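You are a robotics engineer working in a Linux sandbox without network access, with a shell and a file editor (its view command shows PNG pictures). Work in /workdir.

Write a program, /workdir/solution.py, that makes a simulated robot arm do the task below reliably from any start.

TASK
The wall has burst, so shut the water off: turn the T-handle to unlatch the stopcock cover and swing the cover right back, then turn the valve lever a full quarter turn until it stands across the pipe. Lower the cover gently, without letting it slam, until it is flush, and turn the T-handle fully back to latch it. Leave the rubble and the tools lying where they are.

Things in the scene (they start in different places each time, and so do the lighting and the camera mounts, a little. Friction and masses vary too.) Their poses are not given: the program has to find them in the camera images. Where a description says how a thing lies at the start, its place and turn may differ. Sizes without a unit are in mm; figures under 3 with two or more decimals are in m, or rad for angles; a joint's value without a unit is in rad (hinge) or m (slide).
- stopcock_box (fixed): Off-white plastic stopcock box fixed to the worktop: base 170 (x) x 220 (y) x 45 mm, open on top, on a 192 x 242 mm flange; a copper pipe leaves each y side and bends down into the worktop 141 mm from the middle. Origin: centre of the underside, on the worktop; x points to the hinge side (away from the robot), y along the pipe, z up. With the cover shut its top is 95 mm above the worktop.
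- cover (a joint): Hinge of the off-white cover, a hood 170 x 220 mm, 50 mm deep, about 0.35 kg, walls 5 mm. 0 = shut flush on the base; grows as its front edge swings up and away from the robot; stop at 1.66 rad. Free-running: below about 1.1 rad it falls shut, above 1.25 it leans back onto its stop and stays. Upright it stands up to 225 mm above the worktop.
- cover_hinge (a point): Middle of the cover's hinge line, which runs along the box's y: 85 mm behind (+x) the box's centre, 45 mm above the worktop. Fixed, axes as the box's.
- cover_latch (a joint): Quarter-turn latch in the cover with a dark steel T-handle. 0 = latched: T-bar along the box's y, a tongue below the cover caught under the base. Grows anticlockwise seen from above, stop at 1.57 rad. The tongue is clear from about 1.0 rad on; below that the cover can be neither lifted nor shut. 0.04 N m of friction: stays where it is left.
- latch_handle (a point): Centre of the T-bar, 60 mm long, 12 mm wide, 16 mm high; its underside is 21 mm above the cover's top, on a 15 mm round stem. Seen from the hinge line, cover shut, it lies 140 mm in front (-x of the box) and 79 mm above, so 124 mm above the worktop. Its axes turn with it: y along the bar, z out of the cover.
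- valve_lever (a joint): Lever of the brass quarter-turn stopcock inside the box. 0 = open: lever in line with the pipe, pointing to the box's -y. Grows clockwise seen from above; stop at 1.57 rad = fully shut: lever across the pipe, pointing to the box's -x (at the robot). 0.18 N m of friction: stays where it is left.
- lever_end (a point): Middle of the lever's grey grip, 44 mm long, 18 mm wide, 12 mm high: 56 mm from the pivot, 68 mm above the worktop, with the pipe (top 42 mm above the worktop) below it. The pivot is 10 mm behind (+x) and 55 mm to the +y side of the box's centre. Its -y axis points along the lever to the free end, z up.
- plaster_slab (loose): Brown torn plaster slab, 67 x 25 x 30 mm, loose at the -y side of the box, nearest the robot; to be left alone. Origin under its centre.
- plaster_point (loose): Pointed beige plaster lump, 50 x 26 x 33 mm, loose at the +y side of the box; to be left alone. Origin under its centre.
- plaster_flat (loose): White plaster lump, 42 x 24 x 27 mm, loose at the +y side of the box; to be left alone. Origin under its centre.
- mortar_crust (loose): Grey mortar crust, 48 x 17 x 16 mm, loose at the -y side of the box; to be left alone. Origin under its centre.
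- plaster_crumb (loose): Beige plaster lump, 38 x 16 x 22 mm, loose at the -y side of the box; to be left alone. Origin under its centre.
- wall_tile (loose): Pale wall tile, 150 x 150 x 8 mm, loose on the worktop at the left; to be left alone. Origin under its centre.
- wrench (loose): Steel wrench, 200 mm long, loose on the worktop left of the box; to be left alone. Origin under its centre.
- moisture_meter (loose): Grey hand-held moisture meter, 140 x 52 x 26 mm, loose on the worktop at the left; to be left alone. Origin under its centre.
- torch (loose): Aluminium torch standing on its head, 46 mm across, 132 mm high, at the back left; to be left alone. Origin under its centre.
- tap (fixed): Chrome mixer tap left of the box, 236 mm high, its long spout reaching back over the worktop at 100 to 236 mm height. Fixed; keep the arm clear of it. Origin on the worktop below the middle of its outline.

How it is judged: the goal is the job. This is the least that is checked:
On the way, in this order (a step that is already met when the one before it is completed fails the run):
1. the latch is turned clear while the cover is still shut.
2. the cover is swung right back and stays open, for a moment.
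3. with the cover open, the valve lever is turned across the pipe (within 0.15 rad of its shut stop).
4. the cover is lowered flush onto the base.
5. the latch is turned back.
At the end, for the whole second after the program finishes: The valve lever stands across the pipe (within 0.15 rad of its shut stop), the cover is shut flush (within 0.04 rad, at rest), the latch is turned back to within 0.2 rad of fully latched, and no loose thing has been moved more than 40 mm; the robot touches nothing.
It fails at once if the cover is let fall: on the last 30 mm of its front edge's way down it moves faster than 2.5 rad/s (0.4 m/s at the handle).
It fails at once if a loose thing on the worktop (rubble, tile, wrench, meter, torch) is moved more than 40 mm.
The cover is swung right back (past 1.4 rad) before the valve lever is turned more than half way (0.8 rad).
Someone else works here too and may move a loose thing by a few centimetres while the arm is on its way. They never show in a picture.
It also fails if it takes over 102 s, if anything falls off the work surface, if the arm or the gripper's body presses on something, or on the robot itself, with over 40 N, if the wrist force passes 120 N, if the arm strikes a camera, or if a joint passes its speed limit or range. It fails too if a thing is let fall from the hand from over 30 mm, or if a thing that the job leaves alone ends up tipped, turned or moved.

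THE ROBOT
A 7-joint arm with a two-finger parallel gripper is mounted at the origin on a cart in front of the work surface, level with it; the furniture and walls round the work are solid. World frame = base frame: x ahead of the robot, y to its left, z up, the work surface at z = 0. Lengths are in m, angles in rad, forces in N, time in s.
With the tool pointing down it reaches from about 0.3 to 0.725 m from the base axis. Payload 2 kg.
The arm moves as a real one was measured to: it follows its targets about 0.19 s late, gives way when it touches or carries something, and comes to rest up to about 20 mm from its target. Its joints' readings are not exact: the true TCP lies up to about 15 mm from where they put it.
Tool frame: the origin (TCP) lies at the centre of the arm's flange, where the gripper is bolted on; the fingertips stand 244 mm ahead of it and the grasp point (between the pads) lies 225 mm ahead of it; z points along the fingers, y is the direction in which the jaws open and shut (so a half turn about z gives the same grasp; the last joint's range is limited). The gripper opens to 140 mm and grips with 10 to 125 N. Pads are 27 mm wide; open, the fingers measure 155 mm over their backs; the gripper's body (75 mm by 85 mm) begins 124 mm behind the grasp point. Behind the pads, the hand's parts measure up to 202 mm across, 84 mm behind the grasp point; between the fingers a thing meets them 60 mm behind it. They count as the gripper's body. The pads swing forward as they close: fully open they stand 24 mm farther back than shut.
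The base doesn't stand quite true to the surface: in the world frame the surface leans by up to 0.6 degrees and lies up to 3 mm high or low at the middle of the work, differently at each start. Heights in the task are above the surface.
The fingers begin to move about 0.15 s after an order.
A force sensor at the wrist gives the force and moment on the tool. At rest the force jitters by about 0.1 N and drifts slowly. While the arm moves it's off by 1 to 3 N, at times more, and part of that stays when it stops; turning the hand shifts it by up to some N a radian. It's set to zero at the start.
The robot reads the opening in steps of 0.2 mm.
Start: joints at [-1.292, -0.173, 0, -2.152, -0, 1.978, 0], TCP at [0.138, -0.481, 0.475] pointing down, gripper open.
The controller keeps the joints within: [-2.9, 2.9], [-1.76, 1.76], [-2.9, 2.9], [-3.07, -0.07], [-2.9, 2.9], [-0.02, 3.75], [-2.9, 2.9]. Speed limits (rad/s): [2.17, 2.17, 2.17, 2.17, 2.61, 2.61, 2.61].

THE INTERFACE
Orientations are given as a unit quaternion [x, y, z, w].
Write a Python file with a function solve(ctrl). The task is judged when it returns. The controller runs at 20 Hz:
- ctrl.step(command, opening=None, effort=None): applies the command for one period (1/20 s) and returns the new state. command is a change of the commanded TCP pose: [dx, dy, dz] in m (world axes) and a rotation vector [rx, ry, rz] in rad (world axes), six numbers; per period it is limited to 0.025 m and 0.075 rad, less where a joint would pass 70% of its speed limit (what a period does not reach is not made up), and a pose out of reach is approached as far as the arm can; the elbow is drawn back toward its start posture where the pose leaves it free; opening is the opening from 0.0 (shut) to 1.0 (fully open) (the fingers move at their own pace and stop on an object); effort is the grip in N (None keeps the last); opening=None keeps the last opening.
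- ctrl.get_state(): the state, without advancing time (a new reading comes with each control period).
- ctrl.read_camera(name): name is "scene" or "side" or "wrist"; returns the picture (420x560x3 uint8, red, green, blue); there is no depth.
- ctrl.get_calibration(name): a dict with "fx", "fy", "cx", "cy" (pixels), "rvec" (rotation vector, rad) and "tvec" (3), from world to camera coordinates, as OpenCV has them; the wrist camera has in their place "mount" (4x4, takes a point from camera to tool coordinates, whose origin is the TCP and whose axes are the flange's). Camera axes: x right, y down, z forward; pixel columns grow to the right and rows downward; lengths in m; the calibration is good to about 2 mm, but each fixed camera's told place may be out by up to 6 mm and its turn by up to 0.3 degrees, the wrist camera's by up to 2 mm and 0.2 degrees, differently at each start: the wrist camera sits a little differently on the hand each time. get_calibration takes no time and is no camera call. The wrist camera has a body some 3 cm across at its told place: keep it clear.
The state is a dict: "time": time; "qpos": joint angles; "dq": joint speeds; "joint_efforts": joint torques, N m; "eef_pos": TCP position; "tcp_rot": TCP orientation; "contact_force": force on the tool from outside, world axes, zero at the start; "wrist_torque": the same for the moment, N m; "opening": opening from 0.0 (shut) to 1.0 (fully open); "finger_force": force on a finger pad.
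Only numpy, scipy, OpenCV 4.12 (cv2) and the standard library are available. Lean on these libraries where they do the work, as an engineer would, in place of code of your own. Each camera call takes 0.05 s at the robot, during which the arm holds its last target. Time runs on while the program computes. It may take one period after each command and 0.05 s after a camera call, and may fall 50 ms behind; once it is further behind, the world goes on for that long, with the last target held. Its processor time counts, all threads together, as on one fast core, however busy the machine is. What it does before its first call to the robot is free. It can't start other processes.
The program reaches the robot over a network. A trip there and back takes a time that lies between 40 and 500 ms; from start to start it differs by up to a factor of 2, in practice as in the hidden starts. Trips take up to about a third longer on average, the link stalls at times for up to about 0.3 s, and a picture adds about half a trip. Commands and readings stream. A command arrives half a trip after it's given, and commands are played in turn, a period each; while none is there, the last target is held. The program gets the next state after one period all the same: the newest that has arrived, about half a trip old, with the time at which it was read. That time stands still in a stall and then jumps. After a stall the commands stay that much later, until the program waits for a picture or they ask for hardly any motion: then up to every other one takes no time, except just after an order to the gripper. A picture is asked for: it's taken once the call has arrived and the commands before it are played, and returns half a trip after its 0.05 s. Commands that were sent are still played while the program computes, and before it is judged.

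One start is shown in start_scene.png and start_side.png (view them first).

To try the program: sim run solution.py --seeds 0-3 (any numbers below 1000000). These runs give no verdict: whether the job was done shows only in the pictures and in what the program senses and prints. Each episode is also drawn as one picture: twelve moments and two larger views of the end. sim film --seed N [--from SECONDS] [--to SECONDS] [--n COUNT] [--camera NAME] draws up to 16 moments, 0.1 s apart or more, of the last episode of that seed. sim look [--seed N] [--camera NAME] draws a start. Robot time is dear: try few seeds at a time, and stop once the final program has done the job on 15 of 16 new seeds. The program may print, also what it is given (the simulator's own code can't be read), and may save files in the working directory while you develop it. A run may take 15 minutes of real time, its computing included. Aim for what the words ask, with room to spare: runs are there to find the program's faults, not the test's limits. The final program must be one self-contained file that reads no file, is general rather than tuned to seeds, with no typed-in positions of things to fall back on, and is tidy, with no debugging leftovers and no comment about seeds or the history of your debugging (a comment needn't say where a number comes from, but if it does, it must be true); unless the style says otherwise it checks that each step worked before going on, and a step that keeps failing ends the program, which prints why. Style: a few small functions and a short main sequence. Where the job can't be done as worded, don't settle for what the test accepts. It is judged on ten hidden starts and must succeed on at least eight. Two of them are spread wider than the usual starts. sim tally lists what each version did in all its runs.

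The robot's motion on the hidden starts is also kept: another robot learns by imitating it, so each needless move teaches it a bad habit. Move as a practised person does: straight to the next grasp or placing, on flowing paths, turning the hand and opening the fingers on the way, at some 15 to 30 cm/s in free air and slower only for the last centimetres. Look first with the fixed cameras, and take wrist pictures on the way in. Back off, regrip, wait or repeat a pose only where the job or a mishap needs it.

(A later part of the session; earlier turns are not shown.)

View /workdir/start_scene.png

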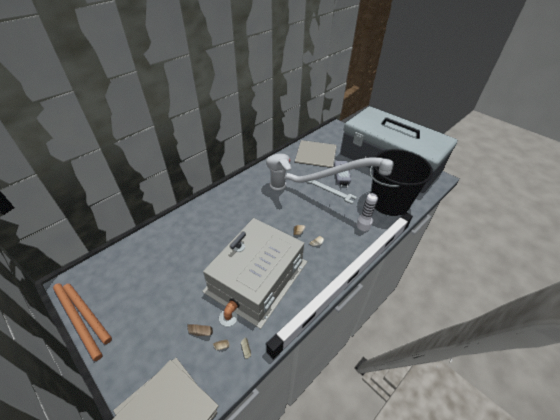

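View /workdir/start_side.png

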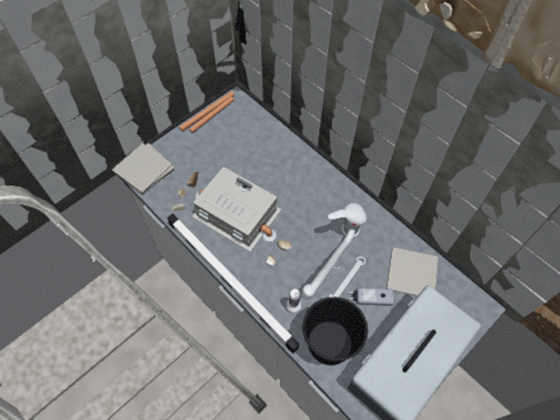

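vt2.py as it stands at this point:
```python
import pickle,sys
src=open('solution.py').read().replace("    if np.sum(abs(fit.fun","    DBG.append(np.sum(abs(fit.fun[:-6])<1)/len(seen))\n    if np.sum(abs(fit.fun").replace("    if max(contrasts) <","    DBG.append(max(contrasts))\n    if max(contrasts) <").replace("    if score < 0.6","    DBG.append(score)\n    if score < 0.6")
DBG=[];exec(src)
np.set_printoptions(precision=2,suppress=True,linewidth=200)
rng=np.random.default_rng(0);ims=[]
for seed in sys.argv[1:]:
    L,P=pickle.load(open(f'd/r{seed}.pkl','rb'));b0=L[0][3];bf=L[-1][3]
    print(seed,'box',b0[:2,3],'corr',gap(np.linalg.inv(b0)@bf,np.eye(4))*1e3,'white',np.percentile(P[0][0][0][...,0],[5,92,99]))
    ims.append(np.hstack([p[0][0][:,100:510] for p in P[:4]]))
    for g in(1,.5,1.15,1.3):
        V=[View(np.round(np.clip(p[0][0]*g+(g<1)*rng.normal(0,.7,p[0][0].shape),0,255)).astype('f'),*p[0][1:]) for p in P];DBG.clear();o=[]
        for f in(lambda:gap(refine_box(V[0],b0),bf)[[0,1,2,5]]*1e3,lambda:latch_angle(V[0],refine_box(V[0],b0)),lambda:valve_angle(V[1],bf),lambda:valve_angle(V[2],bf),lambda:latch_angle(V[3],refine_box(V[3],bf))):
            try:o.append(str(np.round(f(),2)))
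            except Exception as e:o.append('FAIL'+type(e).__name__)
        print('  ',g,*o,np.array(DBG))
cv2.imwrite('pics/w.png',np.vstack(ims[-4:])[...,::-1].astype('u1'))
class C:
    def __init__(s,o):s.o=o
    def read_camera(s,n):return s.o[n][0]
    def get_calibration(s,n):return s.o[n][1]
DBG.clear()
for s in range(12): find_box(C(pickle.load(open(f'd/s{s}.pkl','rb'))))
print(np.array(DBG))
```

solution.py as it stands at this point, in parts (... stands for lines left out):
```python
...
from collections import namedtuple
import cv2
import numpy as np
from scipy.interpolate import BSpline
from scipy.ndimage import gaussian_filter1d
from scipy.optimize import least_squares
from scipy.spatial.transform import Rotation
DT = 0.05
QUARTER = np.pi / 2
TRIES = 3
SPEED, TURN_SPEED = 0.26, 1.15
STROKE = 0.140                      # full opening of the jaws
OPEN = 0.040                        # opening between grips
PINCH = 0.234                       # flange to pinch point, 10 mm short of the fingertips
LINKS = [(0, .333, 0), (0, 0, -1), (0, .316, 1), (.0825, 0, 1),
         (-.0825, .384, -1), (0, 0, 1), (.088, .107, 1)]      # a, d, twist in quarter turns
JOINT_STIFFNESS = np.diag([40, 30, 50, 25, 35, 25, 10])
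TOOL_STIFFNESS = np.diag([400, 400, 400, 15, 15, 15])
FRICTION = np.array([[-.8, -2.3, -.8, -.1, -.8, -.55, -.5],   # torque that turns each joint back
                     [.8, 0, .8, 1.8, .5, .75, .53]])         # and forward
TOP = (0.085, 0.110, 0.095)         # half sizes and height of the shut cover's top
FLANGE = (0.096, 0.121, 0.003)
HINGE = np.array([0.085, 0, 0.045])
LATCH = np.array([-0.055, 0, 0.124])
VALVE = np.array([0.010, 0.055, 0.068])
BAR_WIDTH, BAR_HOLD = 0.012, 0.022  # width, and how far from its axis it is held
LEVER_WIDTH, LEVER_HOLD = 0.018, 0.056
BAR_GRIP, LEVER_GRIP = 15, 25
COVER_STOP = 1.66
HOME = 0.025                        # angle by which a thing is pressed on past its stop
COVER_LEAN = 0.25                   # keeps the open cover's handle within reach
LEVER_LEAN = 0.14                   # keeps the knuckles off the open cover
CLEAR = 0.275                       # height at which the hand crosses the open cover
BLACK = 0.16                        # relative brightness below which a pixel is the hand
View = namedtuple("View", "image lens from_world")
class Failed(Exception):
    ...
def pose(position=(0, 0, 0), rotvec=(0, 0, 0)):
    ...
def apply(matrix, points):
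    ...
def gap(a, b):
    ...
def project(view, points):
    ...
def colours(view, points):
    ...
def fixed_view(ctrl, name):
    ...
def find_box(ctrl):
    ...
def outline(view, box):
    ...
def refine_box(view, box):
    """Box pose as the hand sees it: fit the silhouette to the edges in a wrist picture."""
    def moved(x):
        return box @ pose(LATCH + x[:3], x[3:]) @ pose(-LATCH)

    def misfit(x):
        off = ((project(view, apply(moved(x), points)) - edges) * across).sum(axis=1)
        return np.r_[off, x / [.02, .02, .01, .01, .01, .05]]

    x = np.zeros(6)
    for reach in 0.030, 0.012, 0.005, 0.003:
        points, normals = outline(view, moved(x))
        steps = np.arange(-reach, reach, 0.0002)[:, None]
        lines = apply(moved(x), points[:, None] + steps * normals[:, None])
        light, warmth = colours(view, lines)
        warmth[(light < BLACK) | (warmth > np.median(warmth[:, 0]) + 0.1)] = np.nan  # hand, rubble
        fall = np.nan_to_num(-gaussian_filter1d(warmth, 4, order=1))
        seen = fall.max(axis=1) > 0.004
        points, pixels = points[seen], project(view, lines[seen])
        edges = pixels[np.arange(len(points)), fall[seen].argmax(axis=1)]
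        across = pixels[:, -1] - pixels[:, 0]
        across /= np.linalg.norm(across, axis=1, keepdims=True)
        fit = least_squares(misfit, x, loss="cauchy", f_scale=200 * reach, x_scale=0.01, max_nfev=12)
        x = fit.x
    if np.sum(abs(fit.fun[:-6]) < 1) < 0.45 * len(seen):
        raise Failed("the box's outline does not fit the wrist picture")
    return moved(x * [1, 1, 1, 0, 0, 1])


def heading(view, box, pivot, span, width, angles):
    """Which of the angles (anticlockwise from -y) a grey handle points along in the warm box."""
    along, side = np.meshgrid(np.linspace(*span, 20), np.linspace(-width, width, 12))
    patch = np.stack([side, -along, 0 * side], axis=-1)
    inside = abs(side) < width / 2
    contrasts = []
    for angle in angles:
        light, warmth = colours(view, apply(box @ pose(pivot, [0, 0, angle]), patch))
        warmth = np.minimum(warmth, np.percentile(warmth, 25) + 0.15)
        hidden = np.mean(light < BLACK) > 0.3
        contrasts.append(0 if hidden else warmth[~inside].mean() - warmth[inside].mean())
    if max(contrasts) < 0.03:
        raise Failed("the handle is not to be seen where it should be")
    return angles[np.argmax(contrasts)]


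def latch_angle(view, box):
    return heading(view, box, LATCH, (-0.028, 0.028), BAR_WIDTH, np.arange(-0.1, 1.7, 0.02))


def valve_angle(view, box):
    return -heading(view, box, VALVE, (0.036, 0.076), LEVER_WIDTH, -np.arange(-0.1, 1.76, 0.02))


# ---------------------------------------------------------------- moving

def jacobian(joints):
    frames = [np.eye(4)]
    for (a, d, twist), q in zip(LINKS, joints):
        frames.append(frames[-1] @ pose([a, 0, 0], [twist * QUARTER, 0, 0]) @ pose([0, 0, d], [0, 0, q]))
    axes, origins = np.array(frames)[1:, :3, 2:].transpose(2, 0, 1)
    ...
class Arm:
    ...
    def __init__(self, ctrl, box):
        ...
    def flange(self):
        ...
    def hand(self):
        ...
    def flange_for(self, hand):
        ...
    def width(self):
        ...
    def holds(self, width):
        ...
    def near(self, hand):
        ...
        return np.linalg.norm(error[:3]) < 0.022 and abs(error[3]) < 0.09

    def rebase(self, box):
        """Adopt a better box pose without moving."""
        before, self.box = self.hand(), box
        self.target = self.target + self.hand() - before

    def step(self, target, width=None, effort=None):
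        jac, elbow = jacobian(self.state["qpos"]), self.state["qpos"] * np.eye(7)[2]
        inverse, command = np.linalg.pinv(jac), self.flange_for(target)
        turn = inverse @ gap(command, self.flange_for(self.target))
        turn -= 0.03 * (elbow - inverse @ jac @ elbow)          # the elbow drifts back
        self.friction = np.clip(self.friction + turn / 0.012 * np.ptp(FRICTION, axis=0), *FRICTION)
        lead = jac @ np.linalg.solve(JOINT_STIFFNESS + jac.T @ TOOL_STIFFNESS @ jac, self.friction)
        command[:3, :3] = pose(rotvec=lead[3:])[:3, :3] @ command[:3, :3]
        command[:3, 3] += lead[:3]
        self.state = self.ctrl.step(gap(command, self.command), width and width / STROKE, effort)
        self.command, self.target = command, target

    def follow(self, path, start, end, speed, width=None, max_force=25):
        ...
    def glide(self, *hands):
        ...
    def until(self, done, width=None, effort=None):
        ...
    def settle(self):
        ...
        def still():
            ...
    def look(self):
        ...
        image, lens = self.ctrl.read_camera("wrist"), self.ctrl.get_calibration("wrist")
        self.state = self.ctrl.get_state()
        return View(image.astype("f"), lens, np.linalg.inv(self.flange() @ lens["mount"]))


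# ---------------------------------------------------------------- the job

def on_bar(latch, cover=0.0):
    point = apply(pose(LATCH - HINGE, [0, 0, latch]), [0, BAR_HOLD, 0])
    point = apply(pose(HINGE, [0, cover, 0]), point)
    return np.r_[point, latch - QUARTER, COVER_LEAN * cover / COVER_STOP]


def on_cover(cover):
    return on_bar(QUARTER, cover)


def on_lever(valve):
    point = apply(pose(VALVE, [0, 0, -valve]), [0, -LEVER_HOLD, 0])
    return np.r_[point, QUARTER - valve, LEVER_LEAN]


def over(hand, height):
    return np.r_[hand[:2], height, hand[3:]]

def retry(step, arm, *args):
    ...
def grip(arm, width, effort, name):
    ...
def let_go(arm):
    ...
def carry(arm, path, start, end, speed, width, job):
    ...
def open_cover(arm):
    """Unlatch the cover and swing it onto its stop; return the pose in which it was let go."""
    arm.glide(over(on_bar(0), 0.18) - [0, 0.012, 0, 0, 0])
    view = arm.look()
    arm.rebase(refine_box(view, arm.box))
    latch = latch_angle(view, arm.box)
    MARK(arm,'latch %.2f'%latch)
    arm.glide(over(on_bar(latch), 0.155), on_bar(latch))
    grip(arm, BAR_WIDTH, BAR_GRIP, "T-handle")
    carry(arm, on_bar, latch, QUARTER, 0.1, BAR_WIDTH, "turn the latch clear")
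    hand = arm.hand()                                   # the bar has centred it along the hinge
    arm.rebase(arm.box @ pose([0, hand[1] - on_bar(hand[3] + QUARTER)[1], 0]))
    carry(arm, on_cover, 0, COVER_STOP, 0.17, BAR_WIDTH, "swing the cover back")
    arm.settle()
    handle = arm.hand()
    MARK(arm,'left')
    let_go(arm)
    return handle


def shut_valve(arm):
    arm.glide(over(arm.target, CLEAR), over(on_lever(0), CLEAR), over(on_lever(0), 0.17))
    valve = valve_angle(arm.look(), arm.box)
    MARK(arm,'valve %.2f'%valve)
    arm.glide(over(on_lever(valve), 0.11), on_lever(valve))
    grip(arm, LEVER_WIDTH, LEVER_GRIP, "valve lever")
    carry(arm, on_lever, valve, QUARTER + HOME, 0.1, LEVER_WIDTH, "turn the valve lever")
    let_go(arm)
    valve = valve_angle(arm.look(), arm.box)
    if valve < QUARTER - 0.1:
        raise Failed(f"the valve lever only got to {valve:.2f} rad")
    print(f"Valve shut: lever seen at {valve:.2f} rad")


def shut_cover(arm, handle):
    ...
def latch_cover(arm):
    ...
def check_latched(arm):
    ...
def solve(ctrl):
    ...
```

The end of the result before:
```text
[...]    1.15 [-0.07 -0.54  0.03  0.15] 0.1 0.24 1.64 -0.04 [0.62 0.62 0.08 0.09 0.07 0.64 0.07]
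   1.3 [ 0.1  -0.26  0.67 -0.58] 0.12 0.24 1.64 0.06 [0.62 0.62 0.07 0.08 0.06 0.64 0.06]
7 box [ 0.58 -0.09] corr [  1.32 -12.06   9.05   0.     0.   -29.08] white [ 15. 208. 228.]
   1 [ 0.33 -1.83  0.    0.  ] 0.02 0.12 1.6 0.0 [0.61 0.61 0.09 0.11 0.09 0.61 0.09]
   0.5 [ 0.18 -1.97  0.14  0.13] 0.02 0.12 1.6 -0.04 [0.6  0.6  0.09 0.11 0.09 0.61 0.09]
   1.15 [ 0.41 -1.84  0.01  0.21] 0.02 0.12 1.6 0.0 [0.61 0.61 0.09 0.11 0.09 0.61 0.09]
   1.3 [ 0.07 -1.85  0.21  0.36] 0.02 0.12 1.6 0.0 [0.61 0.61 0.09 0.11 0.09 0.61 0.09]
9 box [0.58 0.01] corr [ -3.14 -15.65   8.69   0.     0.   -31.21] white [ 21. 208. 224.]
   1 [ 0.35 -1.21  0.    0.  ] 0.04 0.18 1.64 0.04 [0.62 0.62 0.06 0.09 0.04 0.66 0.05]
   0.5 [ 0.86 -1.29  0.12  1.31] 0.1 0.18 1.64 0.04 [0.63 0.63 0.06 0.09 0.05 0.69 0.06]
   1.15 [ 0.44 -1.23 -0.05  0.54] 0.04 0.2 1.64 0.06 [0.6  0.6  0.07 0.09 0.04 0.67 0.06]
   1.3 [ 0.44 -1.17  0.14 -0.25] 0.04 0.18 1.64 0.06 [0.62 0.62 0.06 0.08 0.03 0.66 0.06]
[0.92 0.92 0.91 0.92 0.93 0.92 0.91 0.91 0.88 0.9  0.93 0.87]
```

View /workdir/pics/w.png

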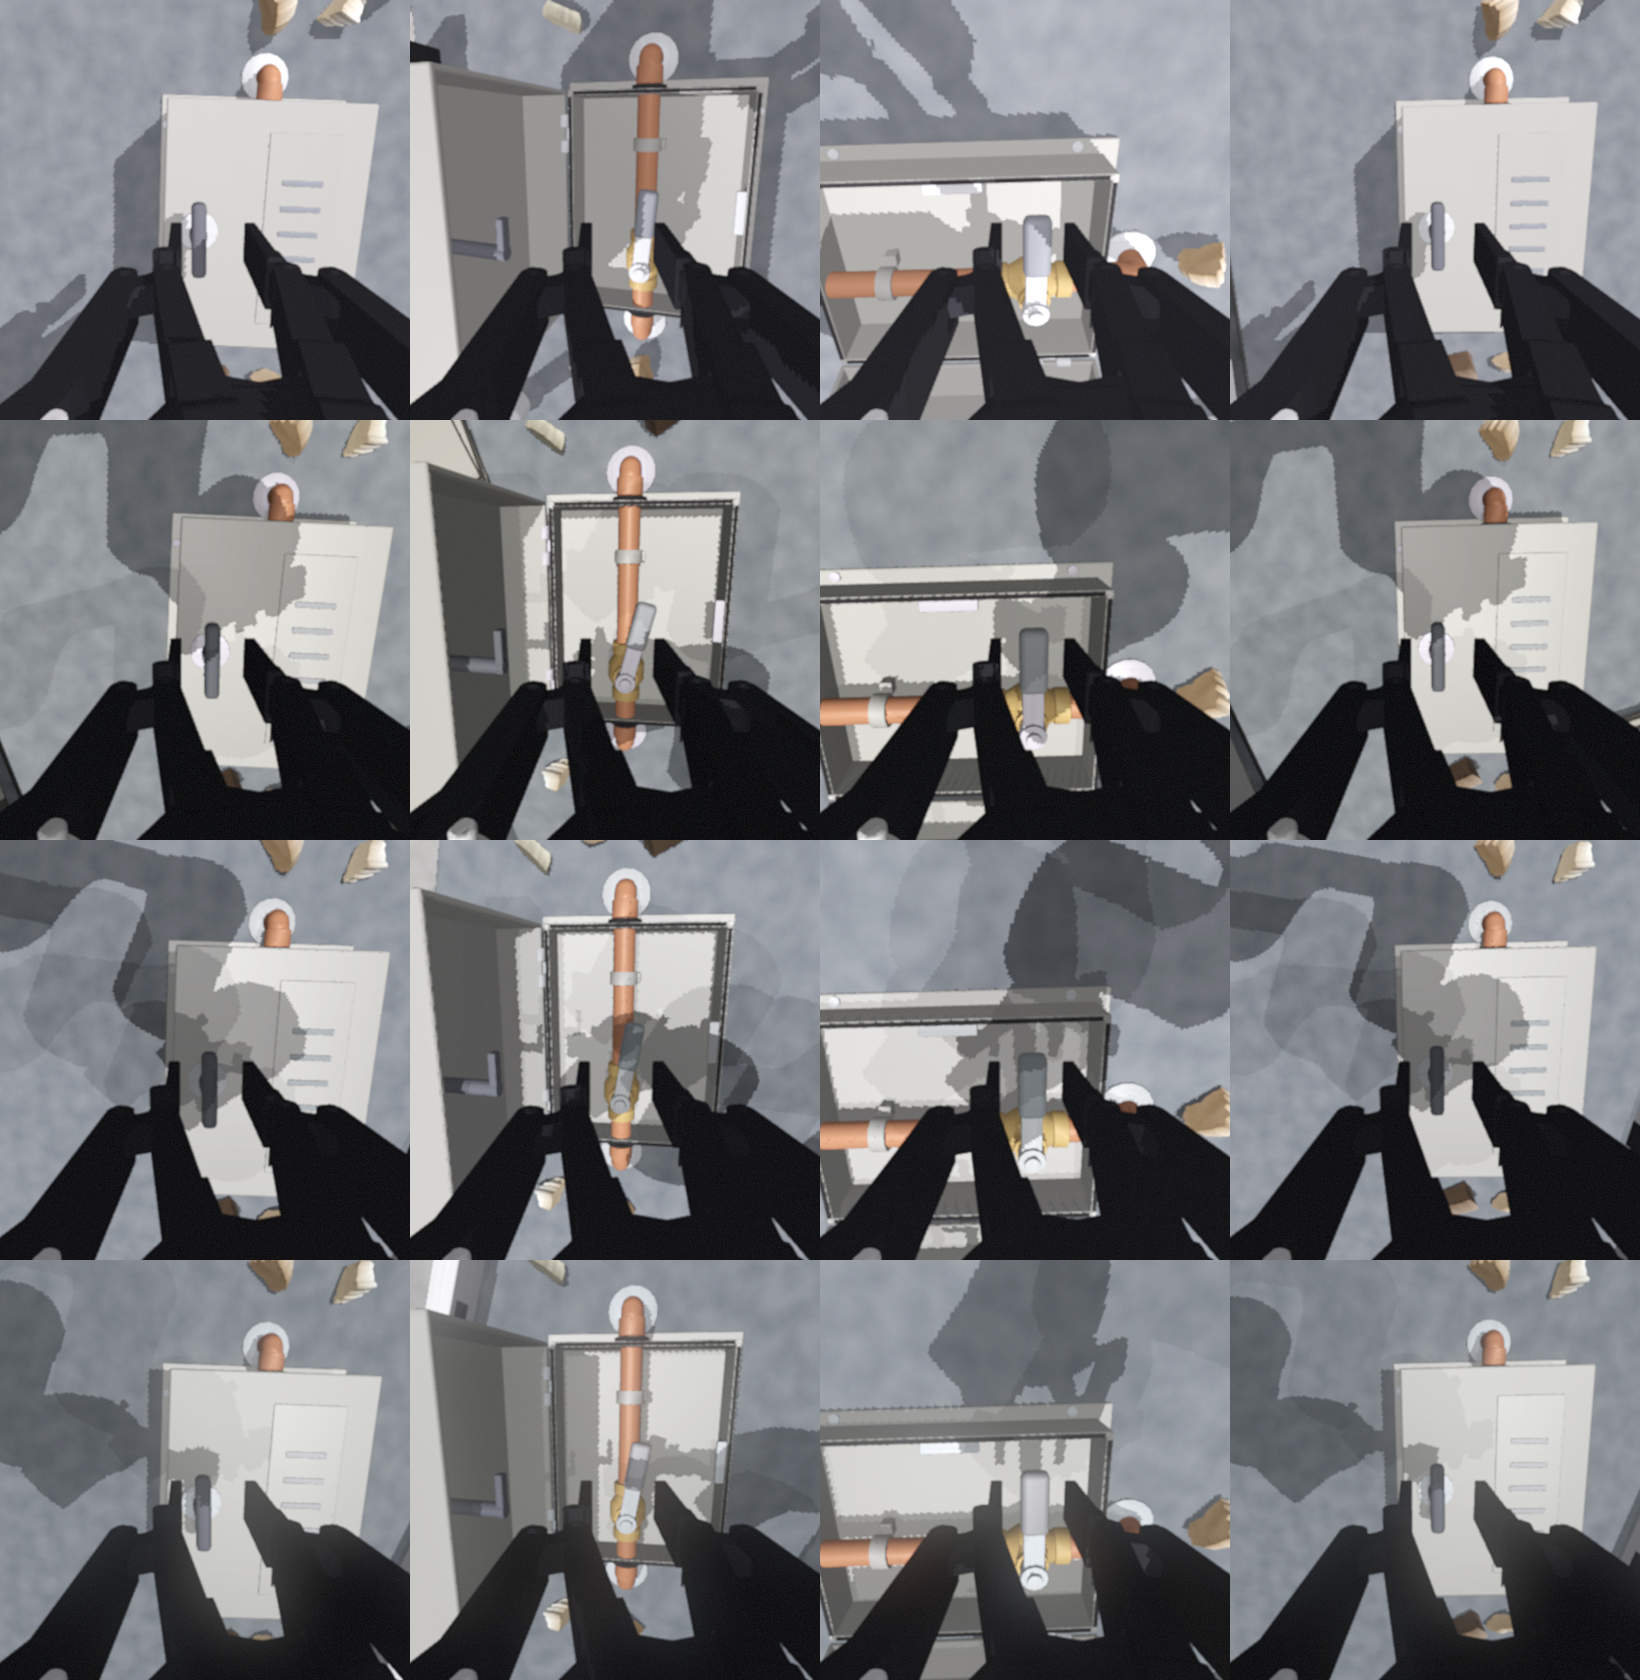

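```bash
cd /workdir; python3 - <<'E'
s=open('solution.py').read()
a=s.index('def heading');b=s.index('# ---------------------------------------------------------------- moving')
s=s[:a]+'''def heading(view, box, pivot, span, width, angles):
    """Which of the angles (anticlockwise from -y) a grey handle points along on the warm box."""
    along, side = np.meshgrid(np.linspace(*span, 30), np.linspace(-width, width, 25))
    patch = np.stack([side, -along, 0 * side], axis=-1)
    flanks = np.repeat([1, -1, 0, -1, 1], [4, 4, 3, 4, 4]) / 8
    contrasts = []
    for angle in angles:
        light, warmth = colours(view, apply(box @ pose(pivot, [0, 0, angle]), patch))
        profile = np.minimum(warmth, np.median(warmth) + 0.1).mean(axis=1)
        hidden = np.mean(light[[2, -3]] < BLACK) > 0.5
        contrasts.append(0 if hidden else np.correlate(profile, flanks).max())
    if max(contrasts) < 0.015:
        raise Failed("the handle is not to be seen where it should be")
    return angles[np.argmax(contrasts)]


def latch_angle(view, box):
    return heading(view, box, LATCH, (-0.028, 0.028), BAR_WIDTH, np.arange(-0.1, 1.7, 0.02))


def valve_angle(view, box, least=-0.1):
    return -heading(view, box, VALVE, (0.036, 0.076), LEVER_WIDTH, -np.arange(least, 1.72, 0.02))


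'''+s[b:]
s=s.replace('''    valve = valve_angle(arm.look(), arm.box)
    if valve <''','''    valve = valve_angle(arm.look(), arm.box, least=1.3)     # it is still between the fingers
    if valve <''').replace("< 0.45 * len(seen)","< 0.4 * len(seen)")
open('solution.py','w').write(s)
E
sed -i 's/valve_angle(V\[2\],bf)/valve_angle(V[2],bf,1.3)/; s/in(1,.5,1.15,1.3)/in(1,.5,1.3)/' vt2.py; python3 vt2.py 3 8 11 5 7 9
cat > vt3.py <<'E'
import pickle,sys
exec(open('solution.py').read().replace("    if max(contrasts) <","    DBG.append(np.array(contrasts))\n    if max(contrasts) <"));DBG=[]
np.set_printoptions(precision=1,suppress=True,linewidth=220)
rng=np.random.default_rng(0)
for seed in sys.argv[1:]:
    L,P=pickle.load(open(f'd/r{seed}.pkl','rb'));v=View(*P[0][0]);b=refine_box(v,L[0][3]);E=[]
    for _ in range(40):
        d=rng.uniform(-1,1,4)*[.025,.028,.015,.07]
        try:
            e=np.abs(gap(refine_box(v,b@pose(d[:3],[0,0,d[3]])),b)[:3]).max()*1e3;E.append(e)
            if e>1.5:print('  wrong',e,d*1e3)
        except Exception as x:print('  ',type(x).__name__,d*1e3)
    print(seed,len(E),np.median(E))
    latch_angle(v,b);valve_angle(View(*P[1][0]),L[-1][3]);print(DBG[-2][::3]*100);print(DBG[-1][::3]*100)
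E
python3 vt3.py 3 8 11 5 7 9
```

```text
3 box [ 0.47 -0.13] corr [ -3.59  -5.87   4.57   0.     0.   -36.39] white [ 24. 209. 234.]
   1 [-0.5  -1.72  0.    0.12] 0.08 0.14 1.58 0.0 [0.64 0.64 0.07 0.09 0.08 0.63 0.07]
   0.5 [-0.5  -1.56  0.07 -0.75] 0.08 0.14 1.58 0.02 [0.59 0.59 0.07 0.09 0.08 0.6  0.07]
   1.3 [-0.76 -1.66  0.16  0.58] 0.08 0.14 1.56 0.0 [0.64 0.64 0.07 0.09 0.07 0.63 0.07]
8 box [0.59 0.06] corr [ -0.31  -2.89   8.71   0.     0.   -32.47] white [ 15. 217. 232.]
   1 [ 0.47 -2.27 -0.01  0.13] 0.06 0.18 1.54 -0.02 [0.65 0.65 0.07 0.12 0.11 0.62 0.07]
   0.5 [ 0.49 -2.39 -0.12  1.04] 0.08 0.18 1.54 0.0 [0.65 0.65 0.07 0.12 0.11 0.59 0.07]
   1.3 [ 0.4  -1.97  0.68  0.19] 0.06 0.18 1.54 -0.02 [0.65 0.65 0.07 0.1  0.09 0.6  0.07]
11 box [ 0.55 -0.02] corr [ -7.39  -4.8    4.9    0.     0.   -32.77] white [ 27. 217. 221.]
   1 [-0.05 -2.96 -0.01 -0.  ] 0.04 0.1 1.58 0.0 [0.64 0.64 0.08 0.08 0.1  0.66 0.08]
   0.5 [ 0.23 -3.03 -0.    0.64] 0.04 0.12 1.58 0.02 [0.66 0.66 0.07 0.08 0.1  0.7  0.07]
   1.3 [-0.26 -2.91  0.29  0.05] 0.04 0.1 1.6 0.0 [0.65 0.65 0.08 0.08 0.07 0.66 0.08]
5 box [ 0.55 -0.18] corr [  3.06  -8.47   4.98   0.     0.   -44.76] white [ 12. 212. 227.]
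   1 [-0.15 -0.44  0.    0.  ] 0.06 0.22 1.58 0.02 [0.62 0.62 0.08 0.1  0.07 0.63 0.07]
   0.5 [-0.   -0.51  0.01  0.64] 0.06 0.22 1.56 0.02 [0.62 0.62 0.07 0.1  0.07 0.61 0.07]
   1.3 [ 0.1  -0.26  0.67 -0.58] 0.06 0.22 1.56 0.02 [0.62 0.62 0.07 0.08 0.07 0.64 0.07]
7 box [ 0.58 -0.09] corr [  1.32 -12.06   9.05   0.     0.   -29.08] white [ 15. 208. 228.]
   1 [ 0.33 -1.83  0.    0.  ] 0.04 0.16 1.58 0.0 [0.61 0.61 0.09 0.14 0.09 0.61 0.09]
   0.5 [ 0.4  -1.72 -0.13 -0.71] 0.04 0.16 1.58 0.0 [0.59 0.59 0.09 0.14 0.09 0.61 0.09]
   1.3 [ 0.07 -1.85  0.21  0.36] 0.04 0.16 1.58 0.0 [0.61 0.61 0.09 0.14 0.09 0.61 0.09]
9 box [0.58 0.01] corr [ -3.14 -15.65   8.69   0.     0.   -31.21] white [ 21. 208. 224.]
   1 [ 0.35 -1.21  0.    0.  ] 0.06 0.14 1.6 0.0 [0.62 0.62 0.06 0.09 0.04 0.66 0.05]
   0.5 [-0.02 -1.05  0.15 -1.43] 0.04 0.16 1.56 0.0 [0.63 0.63 0.06 0.09 0.04 0.67 0.05]
   1.3 [ 0.44 -1.17  0.14 -0.25] 0.06 0.14 1.6 0.0 [0.62 0.62 0.06 0.09 0.03 0.66 0.06]
[0.92 0.92 0.91 0.92 0.93 0.92 0.91 0.91 0.88 0.9  0.93 0.87]
3 40 0.08937255048224735
[ 3.7  4.6  6.3  7.4  6.5  4.7  3.8  3.   2.1  1.5  1.1  0.6  0.1 -0.2 -0.1 -0.  -0.   0.1  0.2  0.3  0.7  0.9  1.1  1.1  1.1  1.   0.5  0.5  0.5  0.3]
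[-2.6  2.3  7.8  8.4  8.6  8.1  3.1  0.6  0.1  0.6  0.9  0.9  0.8  0.8 -0.   0.2  0.1  0.1  0.1  0.   0.2  0.   0.  -0.2 -0.5  0.   0.   0.   0.   0.   0. ]
8 40 0.038922567456956686
[4.5 5.2 6.4 7.2 5.9 4.8 4.1 3.1 2.3 2.  1.5 0.9 0.4 0.  0.1 0.2 0.1 0.6 0.9 1.1 0.8 1.2 1.2 1.2 1.7 1.6 1.7 1.3 0.7 0.7]
[-4.5 -1.5  6.3 10.8 10.9 11.3  9.   2.8  1.   0.2  0.8  1.   0.9  1.4  0.5  0.   0.1 -0.1 -0.   0.5 -0.1  0.2  0.2  0.8  0.8  0.   0.   0.   0.   0.   0. ]
  wrong 2.220389781524945 [-14.9  24.5 -12.2 -69.3]
  wrong 6.919403676359681 [ 19.7 -25.3  -9.1  19.1]
11 40 0.05131860650530069
[ 4.1  5.8  7.6  7.3  5.6  4.3  3.2  2.   1.1  0.4 -0.1 -0.4 -0.3 -0.2  0.1  0.3  0.2  0.3  0.5  0.8  0.8  0.8  0.9  1.   1.1  0.9  0.7  0.6  0.3  0.4]
[ 0.5  4.6  7.6  7.9  7.4  4.5  0.4  0.3  0.8  1.1  1.2  1.   1.1  0.6  0.2  0.2  0.   0.3  0.1  0.   0.1  0.  -0.1 -0.1  0.  -0.2  1.1  1.7  2.   2.6  0. ]
5 40 0.04959019414436938
[ 3.8  5.   6.9  7.4  5.6  4.4  3.4  2.1  1.4  1.3  1.1  0.8  0.7  0.5  0.3  0.3  0.1 -0.  -0.1 -0.6 -0.5  0.   0.   0.2  1.1  1.1  1.   1.   1.5  0.7]
[-2.8 -2.6  1.4  4.9  8.8  9.4  9.3  7.4  2.  -0.6 -0.9 -0.   1.1  2.5  2.2  1.9  1.8  1.7  1.2  1.1  0.6  0.1  0.   0.   0.   0.   0.   0.   0.   0.   0. ]
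7 40 0.09750090835342062
[ 5.1  6.9  8.8  8.9  7.2  5.4  4.2  3.   2.2  1.7  1.2  0.7  0.5  0.3  0.2  0.2  0.1  0.1 -0.   0.3  0.4  0.7  0.3  0.6  0.3  0.8  0.5  0.6  0.7  0.6]
[-0.1  6.1 11.3 12.7 13.5 12.6  4.8  0.6 -0.9 -2.2 -0.1  0.6  0.9  1.3  1.7  1.8  1.8  1.6  1.   0.7  0.8  0.7  0.7  0.   0.   0.   0.   0.   0.   0.   0. ]
  wrong 8.402802093893879 [ -6.4 -25.4  13.9   3.2]
9 40 0.06606916500634386
[3.7 4.4 5.5 5.8 4.9 4.2 3.6 2.7 1.8 1.4 1.1 0.8 0.5 0.6 0.8 0.9 1.  0.8 0.7 0.6 0.5 0.5 0.5 0.4 0.5 0.5 0.5 0.7 0.9 0.9]
[-3.4 -1.4  3.7  7.8  8.8  8.1  7.   2.6  0.4 -0.7 -0.5 -0.2 -0.1 -0.1 -0.1 -0.1 -0.  -0.   0.  -0.1  0.  -0.1 -0.1 -0.2 -0.2  0.1  0.1  0.4  0.6  0.6  0.5]
```

```bash
cd /workdir; sed -i '/MARK(/d; s/for reach in 0.030, 0.012, 0.005, 0.003:/for reach in 0.030, 0.020, 0.010, 0.005, 0.003:/' solution.py
python3 - <<'E'
s=open('solution.py').read()
def rep(a,b):
    global s
    assert a in s,a
    s=s.replace(a,b)
rep('''def on_bar(latch, cover=0.0):
''','''def on_bar(latch, cover=0.0):
    """Hand pose that holds the T-bar at these angles of latch and cover."""
''')
rep('''def on_lever(valve):
''','''def on_lever(valve):
    """Hand pose that holds the lever's grip at this angle of the valve."""
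''')
rep('''    def step(self, target, width=None, effort=None):
''','''    def step(self, target, width=None, effort=None):
        """Command one period toward a hand pose."""
''')
rep("    hand = arm.hand()                                   # the bar has centred it along the hinge","    hand = arm.hand()                   # the held bar now shows where the box's middle plane is")
rep("    if valve < QUARTER - 0.1:","    if valve < QUARTER - 0.12:")
open('solution.py','w').write(s)
E
python3 vt3.py 11 9 3| grep -v '^\['; cat solution.py; sim run solution.py --seeds 100-103
```

```text
  wrong 6.755624432765894 [ 17.9 -26.1   6.9 -45.4]
  wrong 6.824449047175607 [-24.3  20.4  14.4  64. ]
  wrong 6.733257104860946 [ 21.5 -24.3  10.2 -60.7]
11 40 0.06160177450326154
9 40 0.055142709434075066
3 40 0.05719757399176573
"""Shut the stopcock: unlatch and open its cover, turn the lever, shut and latch the cover.

A hand pose is (x, y, z, yaw, lean) of the pinch point, in the box's frame. At yaw 0 the jaws
close along the hinge; lean tips the fingers away from the robot. The T-bar is held lightly by
its front half, so that it pivots between the pads while the cover swings.
"""
from collections import namedtuple

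import cv2
import numpy as np
from scipy.interpolate import BSpline
from scipy.ndimage import gaussian_filter1d
from scipy.optimize import least_squares
from scipy.spatial.transform import Rotation

DT = 0.05
QUARTER = np.pi / 2
TRIES = 3
SPEED, TURN_SPEED = 0.26, 1.15
STROKE = 0.140                      # full opening of the jaws
OPEN = 0.040                        # opening between grips
PINCH = 0.234                       # flange to pinch point, 10 mm short of the fingertips
LINKS = [(0, .333, 0), (0, 0, -1), (0, .316, 1), (.0825, 0, 1),
         (-.0825, .384, -1), (0, 0, 1), (.088, .107, 1)]      # a, d, twist in quarter turns
JOINT_STIFFNESS = np.diag([40, 30, 50, 25, 35, 25, 10])
TOOL_STIFFNESS = np.diag([400, 400, 400, 15, 15, 15])
FRICTION = np.array([[-.8, -2.3, -.8, -.1, -.8, -.55, -.5],   # torque that turns each joint back
                     [.8, 0, .8, 1.8, .5, .75, .53]])         # and forward

TOP = (0.085, 0.110, 0.095)         # half sizes and height of the shut cover's top
FLANGE = (0.096, 0.121, 0.003)
HINGE = np.array([0.085, 0, 0.045])
LATCH = np.array([-0.055, 0, 0.124])
VALVE = np.array([0.010, 0.055, 0.068])
BAR_WIDTH, BAR_HOLD = 0.012, 0.022  # width, and how far from its axis it is held
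LEVER_WIDTH, LEVER_HOLD = 0.018, 0.056
BAR_GRIP, LEVER_GRIP = 15, 25
COVER_STOP = 1.66
HOME = 0.025                        # angle by which a thing is pressed on past its stop
COVER_LEAN = 0.25                   # keeps the open cover's handle within reach
LEVER_LEAN = 0.14                   # keeps the knuckles off the open cover
CLEAR = 0.275                       # height at which the hand crosses the open cover
BLACK = 0.16                        # relative brightness below which a pixel is the hand

View = namedtuple("View", "image lens from_world")


class Failed(Exception):
    """A step of the job did not work."""


def pose(position=(0, 0, 0), rotvec=(0, 0, 0)):
    matrix = np.eye(4)
    matrix[:3, :3] = cv2.Rodrigues(np.array(rotvec, float))[0]
    matrix[:3, 3] = position
    return matrix


def apply(matrix, points):
    return np.asarray(points) @ matrix[:3, :3].T + matrix[:3, 3]


def gap(a, b):
    """Shift and rotation vector that take pose b to pose a."""
    return np.r_[a[:3, 3] - b[:3, 3], Rotation.from_matrix(a[:3, :3] @ b[:3, :3].T).as_rotvec()]


# ---------------------------------------------------------------- seeing

def project(view, points):
    p, lens = apply(view.from_world, points), view.lens
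    return p[..., :2] / p[..., 2:] * [lens["fx"], lens["fy"]] + [lens["cx"], lens["cy"]]


def colours(view, points):
    """Brightness and warmth (log of red over blue, blind to shadows) at a grid of world points."""
    rgb = cv2.remap(view.image, project(view, points).astype("f"), None, cv2.INTER_LINEAR) + 1
    white = np.percentile(view.image[::16, ::16, 0], 92)
    return rgb[..., 0] / white, np.log(rgb[..., 0] / rgb[..., 2])


def fixed_view(ctrl, name):
    lens = ctrl.get_calibration(name)
    return View(ctrl.read_camera(name).astype("f"), lens, pose(lens["tvec"], lens["rvec"]))


def find_box(ctrl):
    """Rough box pose: match the cover's pale top in a plan view from the fixed cameras."""
    views = [fixed_view(ctrl, name) for name in ("scene", "side")]
    cell, half = 0.004, 42
    plan = np.moveaxis(np.mgrid[0.15:0.95:cell, -0.55:0.45:cell, TOP[2]:1][..., 0], 0, -1)
    likeness = np.min([(light / np.median(light[light > BLACK]) - 1).clip(0, 0.4)
                       + 2 * (warmth - np.percentile(warmth[light > BLACK], 25)).clip(0, 0.12)
                       for light, warmth in (colours(view, plan) for view in views)], axis=0)
    u, v = np.mgrid[-half:half + 1, -half:half + 1] * cell
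    matches = []
    for yaw in np.radians(np.arange(-70, 71, 2)):
        c, s = np.cos(yaw), np.sin(yaw)
        outside = np.maximum(abs(u * c + v * s) - TOP[0], abs(v * c - u * s) - TOP[1])
        shape = np.clip(0.5 - outside / cell, 0, 1).astype("f")
        scores = cv2.matchTemplate(likeness.astype("f"), shape, cv2.TM_CCOEFF_NORMED)
        _, score, _, (j, i) = cv2.minMaxLoc(scores)
        matches.append((score, *plan[i + half, j + half, :2], yaw))
    score, x, y, yaw = max(matches)
    if score < 0.6:
        raise Failed("the stopcock box is not to be seen")
    return pose([x, y, 0], [0, 0, yaw])


def outline(view, box):
    """Points on the shut box's silhouette and their outward normals, in the box's frame."""
    corners = np.array([[1, 1, 1], [-1, 1, 1], [-1, -1, 1], [1, -1, 1]])
    rim = np.linspace(corners, np.roll(corners, -1, axis=0), 44)[2:-2].reshape(-1, 3)
    outward = np.trunc(rim) * [1, 1, 0]
    points, normals = [], []
    for part, other in (TOP, FLANGE), (FLANGE, TOP):
        polygon = project(view, apply(box, corners * other)).astype("f")
        clear = [cv2.pointPolygonTest(polygon, tuple(p), True) < -1
                 for p in project(view, apply(box, rim * part))]
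        points.append((rim * part)[clear])
        normals.append(outward[clear])
    return np.vstack(points), np.vstack(normals)


def refine_box(view, box):
    """Box pose as the hand sees it: fit the silhouette to the edges in a wrist picture."""
    def moved(x):
        return box @ pose(LATCH + x[:3], x[3:]) @ pose(-LATCH)

    def misfit(x):
        off = ((project(view, apply(moved(x), points)) - edges) * across).sum(axis=1)
        return np.r_[off, x / [.02, .02, .01, .01, .01, .05]]

    x = np.zeros(6)
    for reach in 0.030, 0.020, 0.010, 0.005, 0.003:
        points, normals = outline(view, moved(x))
        steps = np.arange(-reach, reach, 0.0002)[:, None]
        lines = apply(moved(x), points[:, None] + steps * normals[:, None])
        light, warmth = colours(view, lines)
        warmth[(light < BLACK) | (warmth > np.median(warmth[:, 0]) + 0.1)] = np.nan  # hand, rubble
        fall = np.nan_to_num(-gaussian_filter1d(warmth, 4, order=1))
        seen = fall.max(axis=1) > 0.004
        points, pixels = points[seen], project(view, lines[seen])
        edges = pixels[np.arange(len(points)), fall[seen].argmax(axis=1)]
        across = pixels[:, -1] - pixels[:, 0]
        across /= np.linalg.norm(across, axis=1, keepdims=True)
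        fit = least_squares(misfit, x, loss="cauchy", f_scale=200 * reach, x_scale=0.01, max_nfev=12)
        x = fit.x
    if np.sum(abs(fit.fun[:-6]) < 1) < 0.4 * len(seen):
        raise Failed("the box's outline does not fit the wrist picture")
    return moved(x * [1, 1, 1, 0, 0, 1])


def heading(view, box, pivot, span, width, angles):
    """Which of the angles (anticlockwise from -y) a grey handle points along on the warm box."""
    along, side = np.meshgrid(np.linspace(*span, 30), np.linspace(-width, width, 25))
    patch = np.stack([side, -along, 0 * side], axis=-1)
    flanks = np.repeat([1, -1, 0, -1, 1], [4, 4, 3, 4, 4]) / 8
    contrasts = []
    for angle in angles:
        light, warmth = colours(view, apply(box @ pose(pivot, [0, 0, angle]), patch))
        profile = np.minimum(warmth, np.median(warmth) + 0.1).mean(axis=1)
        hidden = np.mean(light[[2, -3]] < BLACK) > 0.5
        contrasts.append(0 if hidden else np.correlate(profile, flanks).max())
    if max(contrasts) < 0.015:
        raise Failed("the handle is not to be seen where it should be")
    return angles[np.argmax(contrasts)]


def latch_angle(view, box):
    return heading(view, box, LATCH, (-0.028, 0.028), BAR_WIDTH, np.arange(-0.1, 1.7, 0.02))


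def valve_angle(view, box, least=-0.1):
    return -heading(view, box, VALVE, (0.036, 0.076), LEVER_WIDTH, -np.arange(least, 1.72, 0.02))


# ---------------------------------------------------------------- moving

def jacobian(joints):
    frames = [np.eye(4)]
    for (a, d, twist), q in zip(LINKS, joints):
        frames.append(frames[-1] @ pose([a, 0, 0], [twist * QUARTER, 0, 0]) @ pose([0, 0, d], [0, 0, q]))
    axes, origins = np.array(frames)[1:, :3, 2:].transpose(2, 0, 1)
    return np.c_[np.cross(axes, origins[-1] - origins), axes].T


class Arm:
    """Streams hand poses to the robot, leading them by what the joints' friction holds back."""

    def __init__(self, ctrl, box):
        self.ctrl, self.box, self.state = ctrl, box, ctrl.get_state()
        self.command, self.target, self.friction = self.flange(), self.hand(), np.zeros(7)

    def flange(self):
        return pose(self.state["eef_pos"], Rotation.from_quat(self.state["tcp_rot"]).as_rotvec())

    def hand(self):
        frame = np.linalg.inv(self.box) @ self.flange() @ pose([0, 0, PINCH], [np.pi, 0, 0])
        pitch, _, yaw = Rotation.from_matrix(frame[:3, :3]).as_euler("YXZ")
        return np.r_[frame[:3, 3], yaw, -pitch]

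    def flange_for(self, hand):
        return (self.box @ pose(hand[:3], [0, -hand[4], 0]) @ pose(rotvec=[0, 0, hand[3]])
                @ pose([0, 0, PINCH], [np.pi, 0, 0]))

    def width(self):
        return self.state["opening"] * STROKE

    def holds(self, width):
        return abs(self.width() - width) < 0.004 and self.state["finger_force"] > 5

    def near(self, hand):
        error = self.hand() - hand
        return np.linalg.norm(error[:3]) < 0.022 and abs(error[3]) < 0.09

    def rebase(self, box):
        """Adopt a better box pose without moving."""
        before, self.box = self.hand(), box
        self.target = self.target + self.hand() - before

    def step(self, target, width=None, effort=None):
        """Command one period toward a hand pose."""
        jac, elbow = jacobian(self.state["qpos"]), self.state["qpos"] * np.eye(7)[2]
        inverse, command = np.linalg.pinv(jac), self.flange_for(target)
        turn = inverse @ gap(command, self.flange_for(self.target))
        turn -= 0.03 * (elbow - inverse @ jac @ elbow)          # the elbow drifts back
        self.friction = np.clip(self.friction + turn / 0.012 * np.ptp(FRICTION, axis=0), *FRICTION)
        lead = jac @ np.linalg.solve(JOINT_STIFFNESS + jac.T @ TOOL_STIFFNESS @ jac, self.friction)
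        command[:3, :3] = pose(rotvec=lead[3:])[:3, :3] @ command[:3, :3]
        command[:3, 3] += lead[:3]
        self.state = self.ctrl.step(gap(command, self.command), width and width / STROKE, effort)
        self.command, self.target = command, target

    def follow(self, path, start, end, speed, width=None, max_force=25):
        """Run smoothly from path(start) toward path(end); return how far the way was free."""
        knots = np.linspace(start, end, 60)
        strides = np.diff([path(u) for u in knots], axis=0)
        lengths, turns = (np.linalg.norm(part, axis=1) for part in np.hsplit(strides, [3]))
        speeds = np.minimum(speed, 0.04 + 3 * (lengths.sum() - np.cumsum(lengths)))  # slow arrival
        times = np.r_[0, np.cumsum(np.maximum(lengths / speeds, turns / TURN_SPEED))]
        pace = np.convolve(np.ones(int(times[-1] / DT) + 1), np.hanning(15)[1:-1])
        for u in np.interp(np.cumsum(pace) / pace.sum() * times[-1], times, knots):
            self.step(path(u), width)
            if np.linalg.norm(self.state["contact_force"]) > max_force:
                return u
        return end

    def glide(self, *hands):
        """Move, jaws open, to the last pose on a curve that is drawn toward the ones before it."""
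        points, degree = np.array([self.target, *hands]), min(2, len(hands))
        knots = np.pad(np.linspace(0, 1, len(points) - degree + 1), degree, "edge")
        curve = BSpline(knots, points, degree)
        reached = self.follow(curve, 0, 1, SPEED, OPEN)
        if reached < 1:
            self.follow(curve, reached, 0, SPEED, max_force=np.inf)
            raise Failed("the hand ran into something")

    def until(self, done, width=None, effort=None):
        """Hold the pose until done() is true; False if it is not within two seconds."""
        for _ in range(int(2 / DT)):
            self.step(self.target, width, effort)
            if done():
                return True
        return False

    def settle(self):
        """Hold until the readings have caught up and show the hand at rest."""
        recent = {}

        def still():
            recent[self.state["time"]] = self.hand() * [1, 1, 1, 0.1, 0.1]
            return len(recent) > 3 and np.ptp(list(recent.values())[-3:], axis=0).max() < 0.0007
        self.until(still)

    def look(self):
        self.settle()
        image, lens = self.ctrl.read_camera("wrist"), self.ctrl.get_calibration("wrist")
        self.state = self.ctrl.get_state()
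        return View(image.astype("f"), lens, np.linalg.inv(self.flange() @ lens["mount"]))


# ---------------------------------------------------------------- the job

def on_bar(latch, cover=0.0):
    """Hand pose that holds the T-bar at these angles of latch and cover."""
    point = apply(pose(LATCH - HINGE, [0, 0, latch]), [0, BAR_HOLD, 0])
    point = apply(pose(HINGE, [0, cover, 0]), point)
    return np.r_[point, latch - QUARTER, COVER_LEAN * cover / COVER_STOP]


def on_cover(cover):
    return on_bar(QUARTER, cover)


def on_lever(valve):
    """Hand pose that holds the lever's grip at this angle of the valve."""
    point = apply(pose(VALVE, [0, 0, -valve]), [0, -LEVER_HOLD, 0])
    return np.r_[point, QUARTER - valve, LEVER_LEAN]


def over(hand, height):
    return np.r_[hand[:2], height, hand[3:]]


def retry(step, arm, *args):
    for _ in range(TRIES - 1):
        try:
            return step(arm, *args)
        except Failed as why:
            print(f"Trying again: {why}")
    return step(arm, *args)


def grip(arm, width, effort, name):
    if not arm.until(lambda: arm.holds(width) and arm.near(arm.target), 0, effort):
        let_go(arm)
        raise Failed(f"the fingers did not get hold of the {name}")


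def let_go(arm):
    if not arm.until(lambda: arm.width() > LEVER_WIDTH + 0.005, OPEN):
        raise Failed("the fingers do not open")


def carry(arm, path, start, end, speed, width, job):
    """Take the held handle along its path; if it sticks, go back to where it rests safely."""
    if arm.holds(width):
        reached = arm.follow(path, start, end, speed)
        if reached == end and arm.until(lambda: arm.holds(width) and arm.near(path(end))):
            return
    if not arm.holds(width):
        raise Failed(f"could not {job}: the handle slipped out of the fingers")
    arm.follow(path, reached, start, speed, max_force=np.inf)
    raise Failed(f"could not {job}: it is stuck")


def open_cover(arm):
    """Unlatch the cover and swing it onto its stop; return the pose in which it was let go."""
    arm.glide(over(on_bar(0), 0.18) - [0, 0.012, 0, 0, 0])
    view = arm.look()
    arm.rebase(refine_box(view, arm.box))
    latch = latch_angle(view, arm.box)
    arm.glide(over(on_bar(latch), 0.155), on_bar(latch))
    grip(arm, BAR_WIDTH, BAR_GRIP, "T-handle")
    carry(arm, on_bar, latch, QUARTER, 0.1, BAR_WIDTH, "turn the latch clear")
    hand = arm.hand()                   # the held bar now shows where the box's middle plane is
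    arm.rebase(arm.box @ pose([0, hand[1] - on_bar(hand[3] + QUARTER)[1], 0]))
    carry(arm, on_cover, 0, COVER_STOP, 0.17, BAR_WIDTH, "swing the cover back")
    arm.settle()
    handle = arm.hand()
    let_go(arm)
    return handle


def shut_valve(arm):
    arm.glide(over(arm.target, CLEAR), over(on_lever(0), CLEAR), over(on_lever(0), 0.17))
    valve = valve_angle(arm.look(), arm.box)
    arm.glide(over(on_lever(valve), 0.11), on_lever(valve))
    grip(arm, LEVER_WIDTH, LEVER_GRIP, "valve lever")
    carry(arm, on_lever, valve, QUARTER + HOME, 0.1, LEVER_WIDTH, "turn the valve lever")
    let_go(arm)
    valve = valve_angle(arm.look(), arm.box, least=1.3)     # it is still between the fingers
    if valve < QUARTER - 0.12:
        raise Failed(f"the valve lever only got to {valve:.2f} rad")
    print(f"Valve shut: lever seen at {valve:.2f} rad")


def shut_cover(arm, handle):
    arm.glide(over(arm.target, CLEAR + 0.01), over(handle, CLEAR + 0.01), handle)
    grip(arm, BAR_WIDTH, BAR_GRIP, "open cover's T-handle")
    offset = (handle - on_cover(COVER_STOP)) / COVER_STOP
    carry(arm, lambda cover: on_cover(cover) + cover * offset, COVER_STOP, -HOME, 0.15, BAR_WIDTH,
          "lower the cover")


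def latch_cover(arm):
    carry(arm, lambda latch: on_bar(latch, -HOME), QUARTER, -HOME, 0.1, BAR_WIDTH, "turn the latch back")
    let_go(arm)
    arm.glide(over(arm.target, 0.2))


def check_latched(arm):
    view = arm.look()
    box = refine_box(view, arm.box)
    latch, raised = latch_angle(view, box), box[2, 3] - arm.box[2, 3]
    report = f"latch seen at {latch:.2f} rad, cover {raised * 1000:.1f} mm from its first height"
    if latch > 0.12 or raised > 0.005:
        raise Failed(f"the cover is not latched: {report}")
    print(f"Cover latched: {report}")


def solve(ctrl):
    try:
        arm = Arm(ctrl, retry(find_box, ctrl))
        handle = retry(open_cover, arm)
        retry(shut_valve, arm)
        retry(shut_cover, arm, handle)
        retry(latch_cover, arm)
        retry(check_latched, arm)
    except Failed as why:
        print(f"Stopped: {why}")
seed 100: ran (29.55 s, 0.13 s of it while the program computed)
  peaks (forces smoothed over 0.04 s; joint_speed as a share of its limit): {'wrist_N': 10.68, 'joint_speed': 0.48}
  printed:
    Valve shut: lever seen at 1.58 rad
    Cover latched: latch seen at 0.00 rad, cover 0.5 mm from its first height
seed 101: ran (29.96 s, 0.1 s of it while the program computed)
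  peaks (forces smoothed over 0.04 s; joint_speed as a share of its limit): {'wrist_N': 7.25, 'joint_speed': 0.49}
  printed:
    Valve shut: lever seen at 1.56 rad
    Cover latched: latch seen at 0.02 rad, cover 0.7 mm from its first height
seed 102: ran (30.67 s, 0.11 s of it while the program computed)
  peaks (forces smoothed over 0.04 s; joint_speed as a share of its limit): {'wrist_N': 9.56, 'joint_speed': 0.49}
  printed:
    Valve shut: lever seen at 1.56 rad
    Cover latched: latch seen at 0.00 rad, cover 0.3 mm from its first height
seed 103: ran (30.33 s, 0.05 s of it while the program computed)
  peaks (forces smoothed over 0.04 s; joint_speed as a share of its limit): {'wrist_N': 8.49, 'joint_speed': 0.47}
  printed:
    Valve shut: lever seen at 1.60 rad
    Cover latched: latch seen at 0.00 rad, cover 0.7 mm from its first height
seed 100 drawn, picture: /workdir/pics/film_29_100.png
seed 101 drawn, picture: /workdir/pics/film_29_101.png
seed 102 drawn, picture: /workdir/pics/film_29_102.png
seed 103 drawn, picture: /workdir/pics/film_29_103.png
4 run
```

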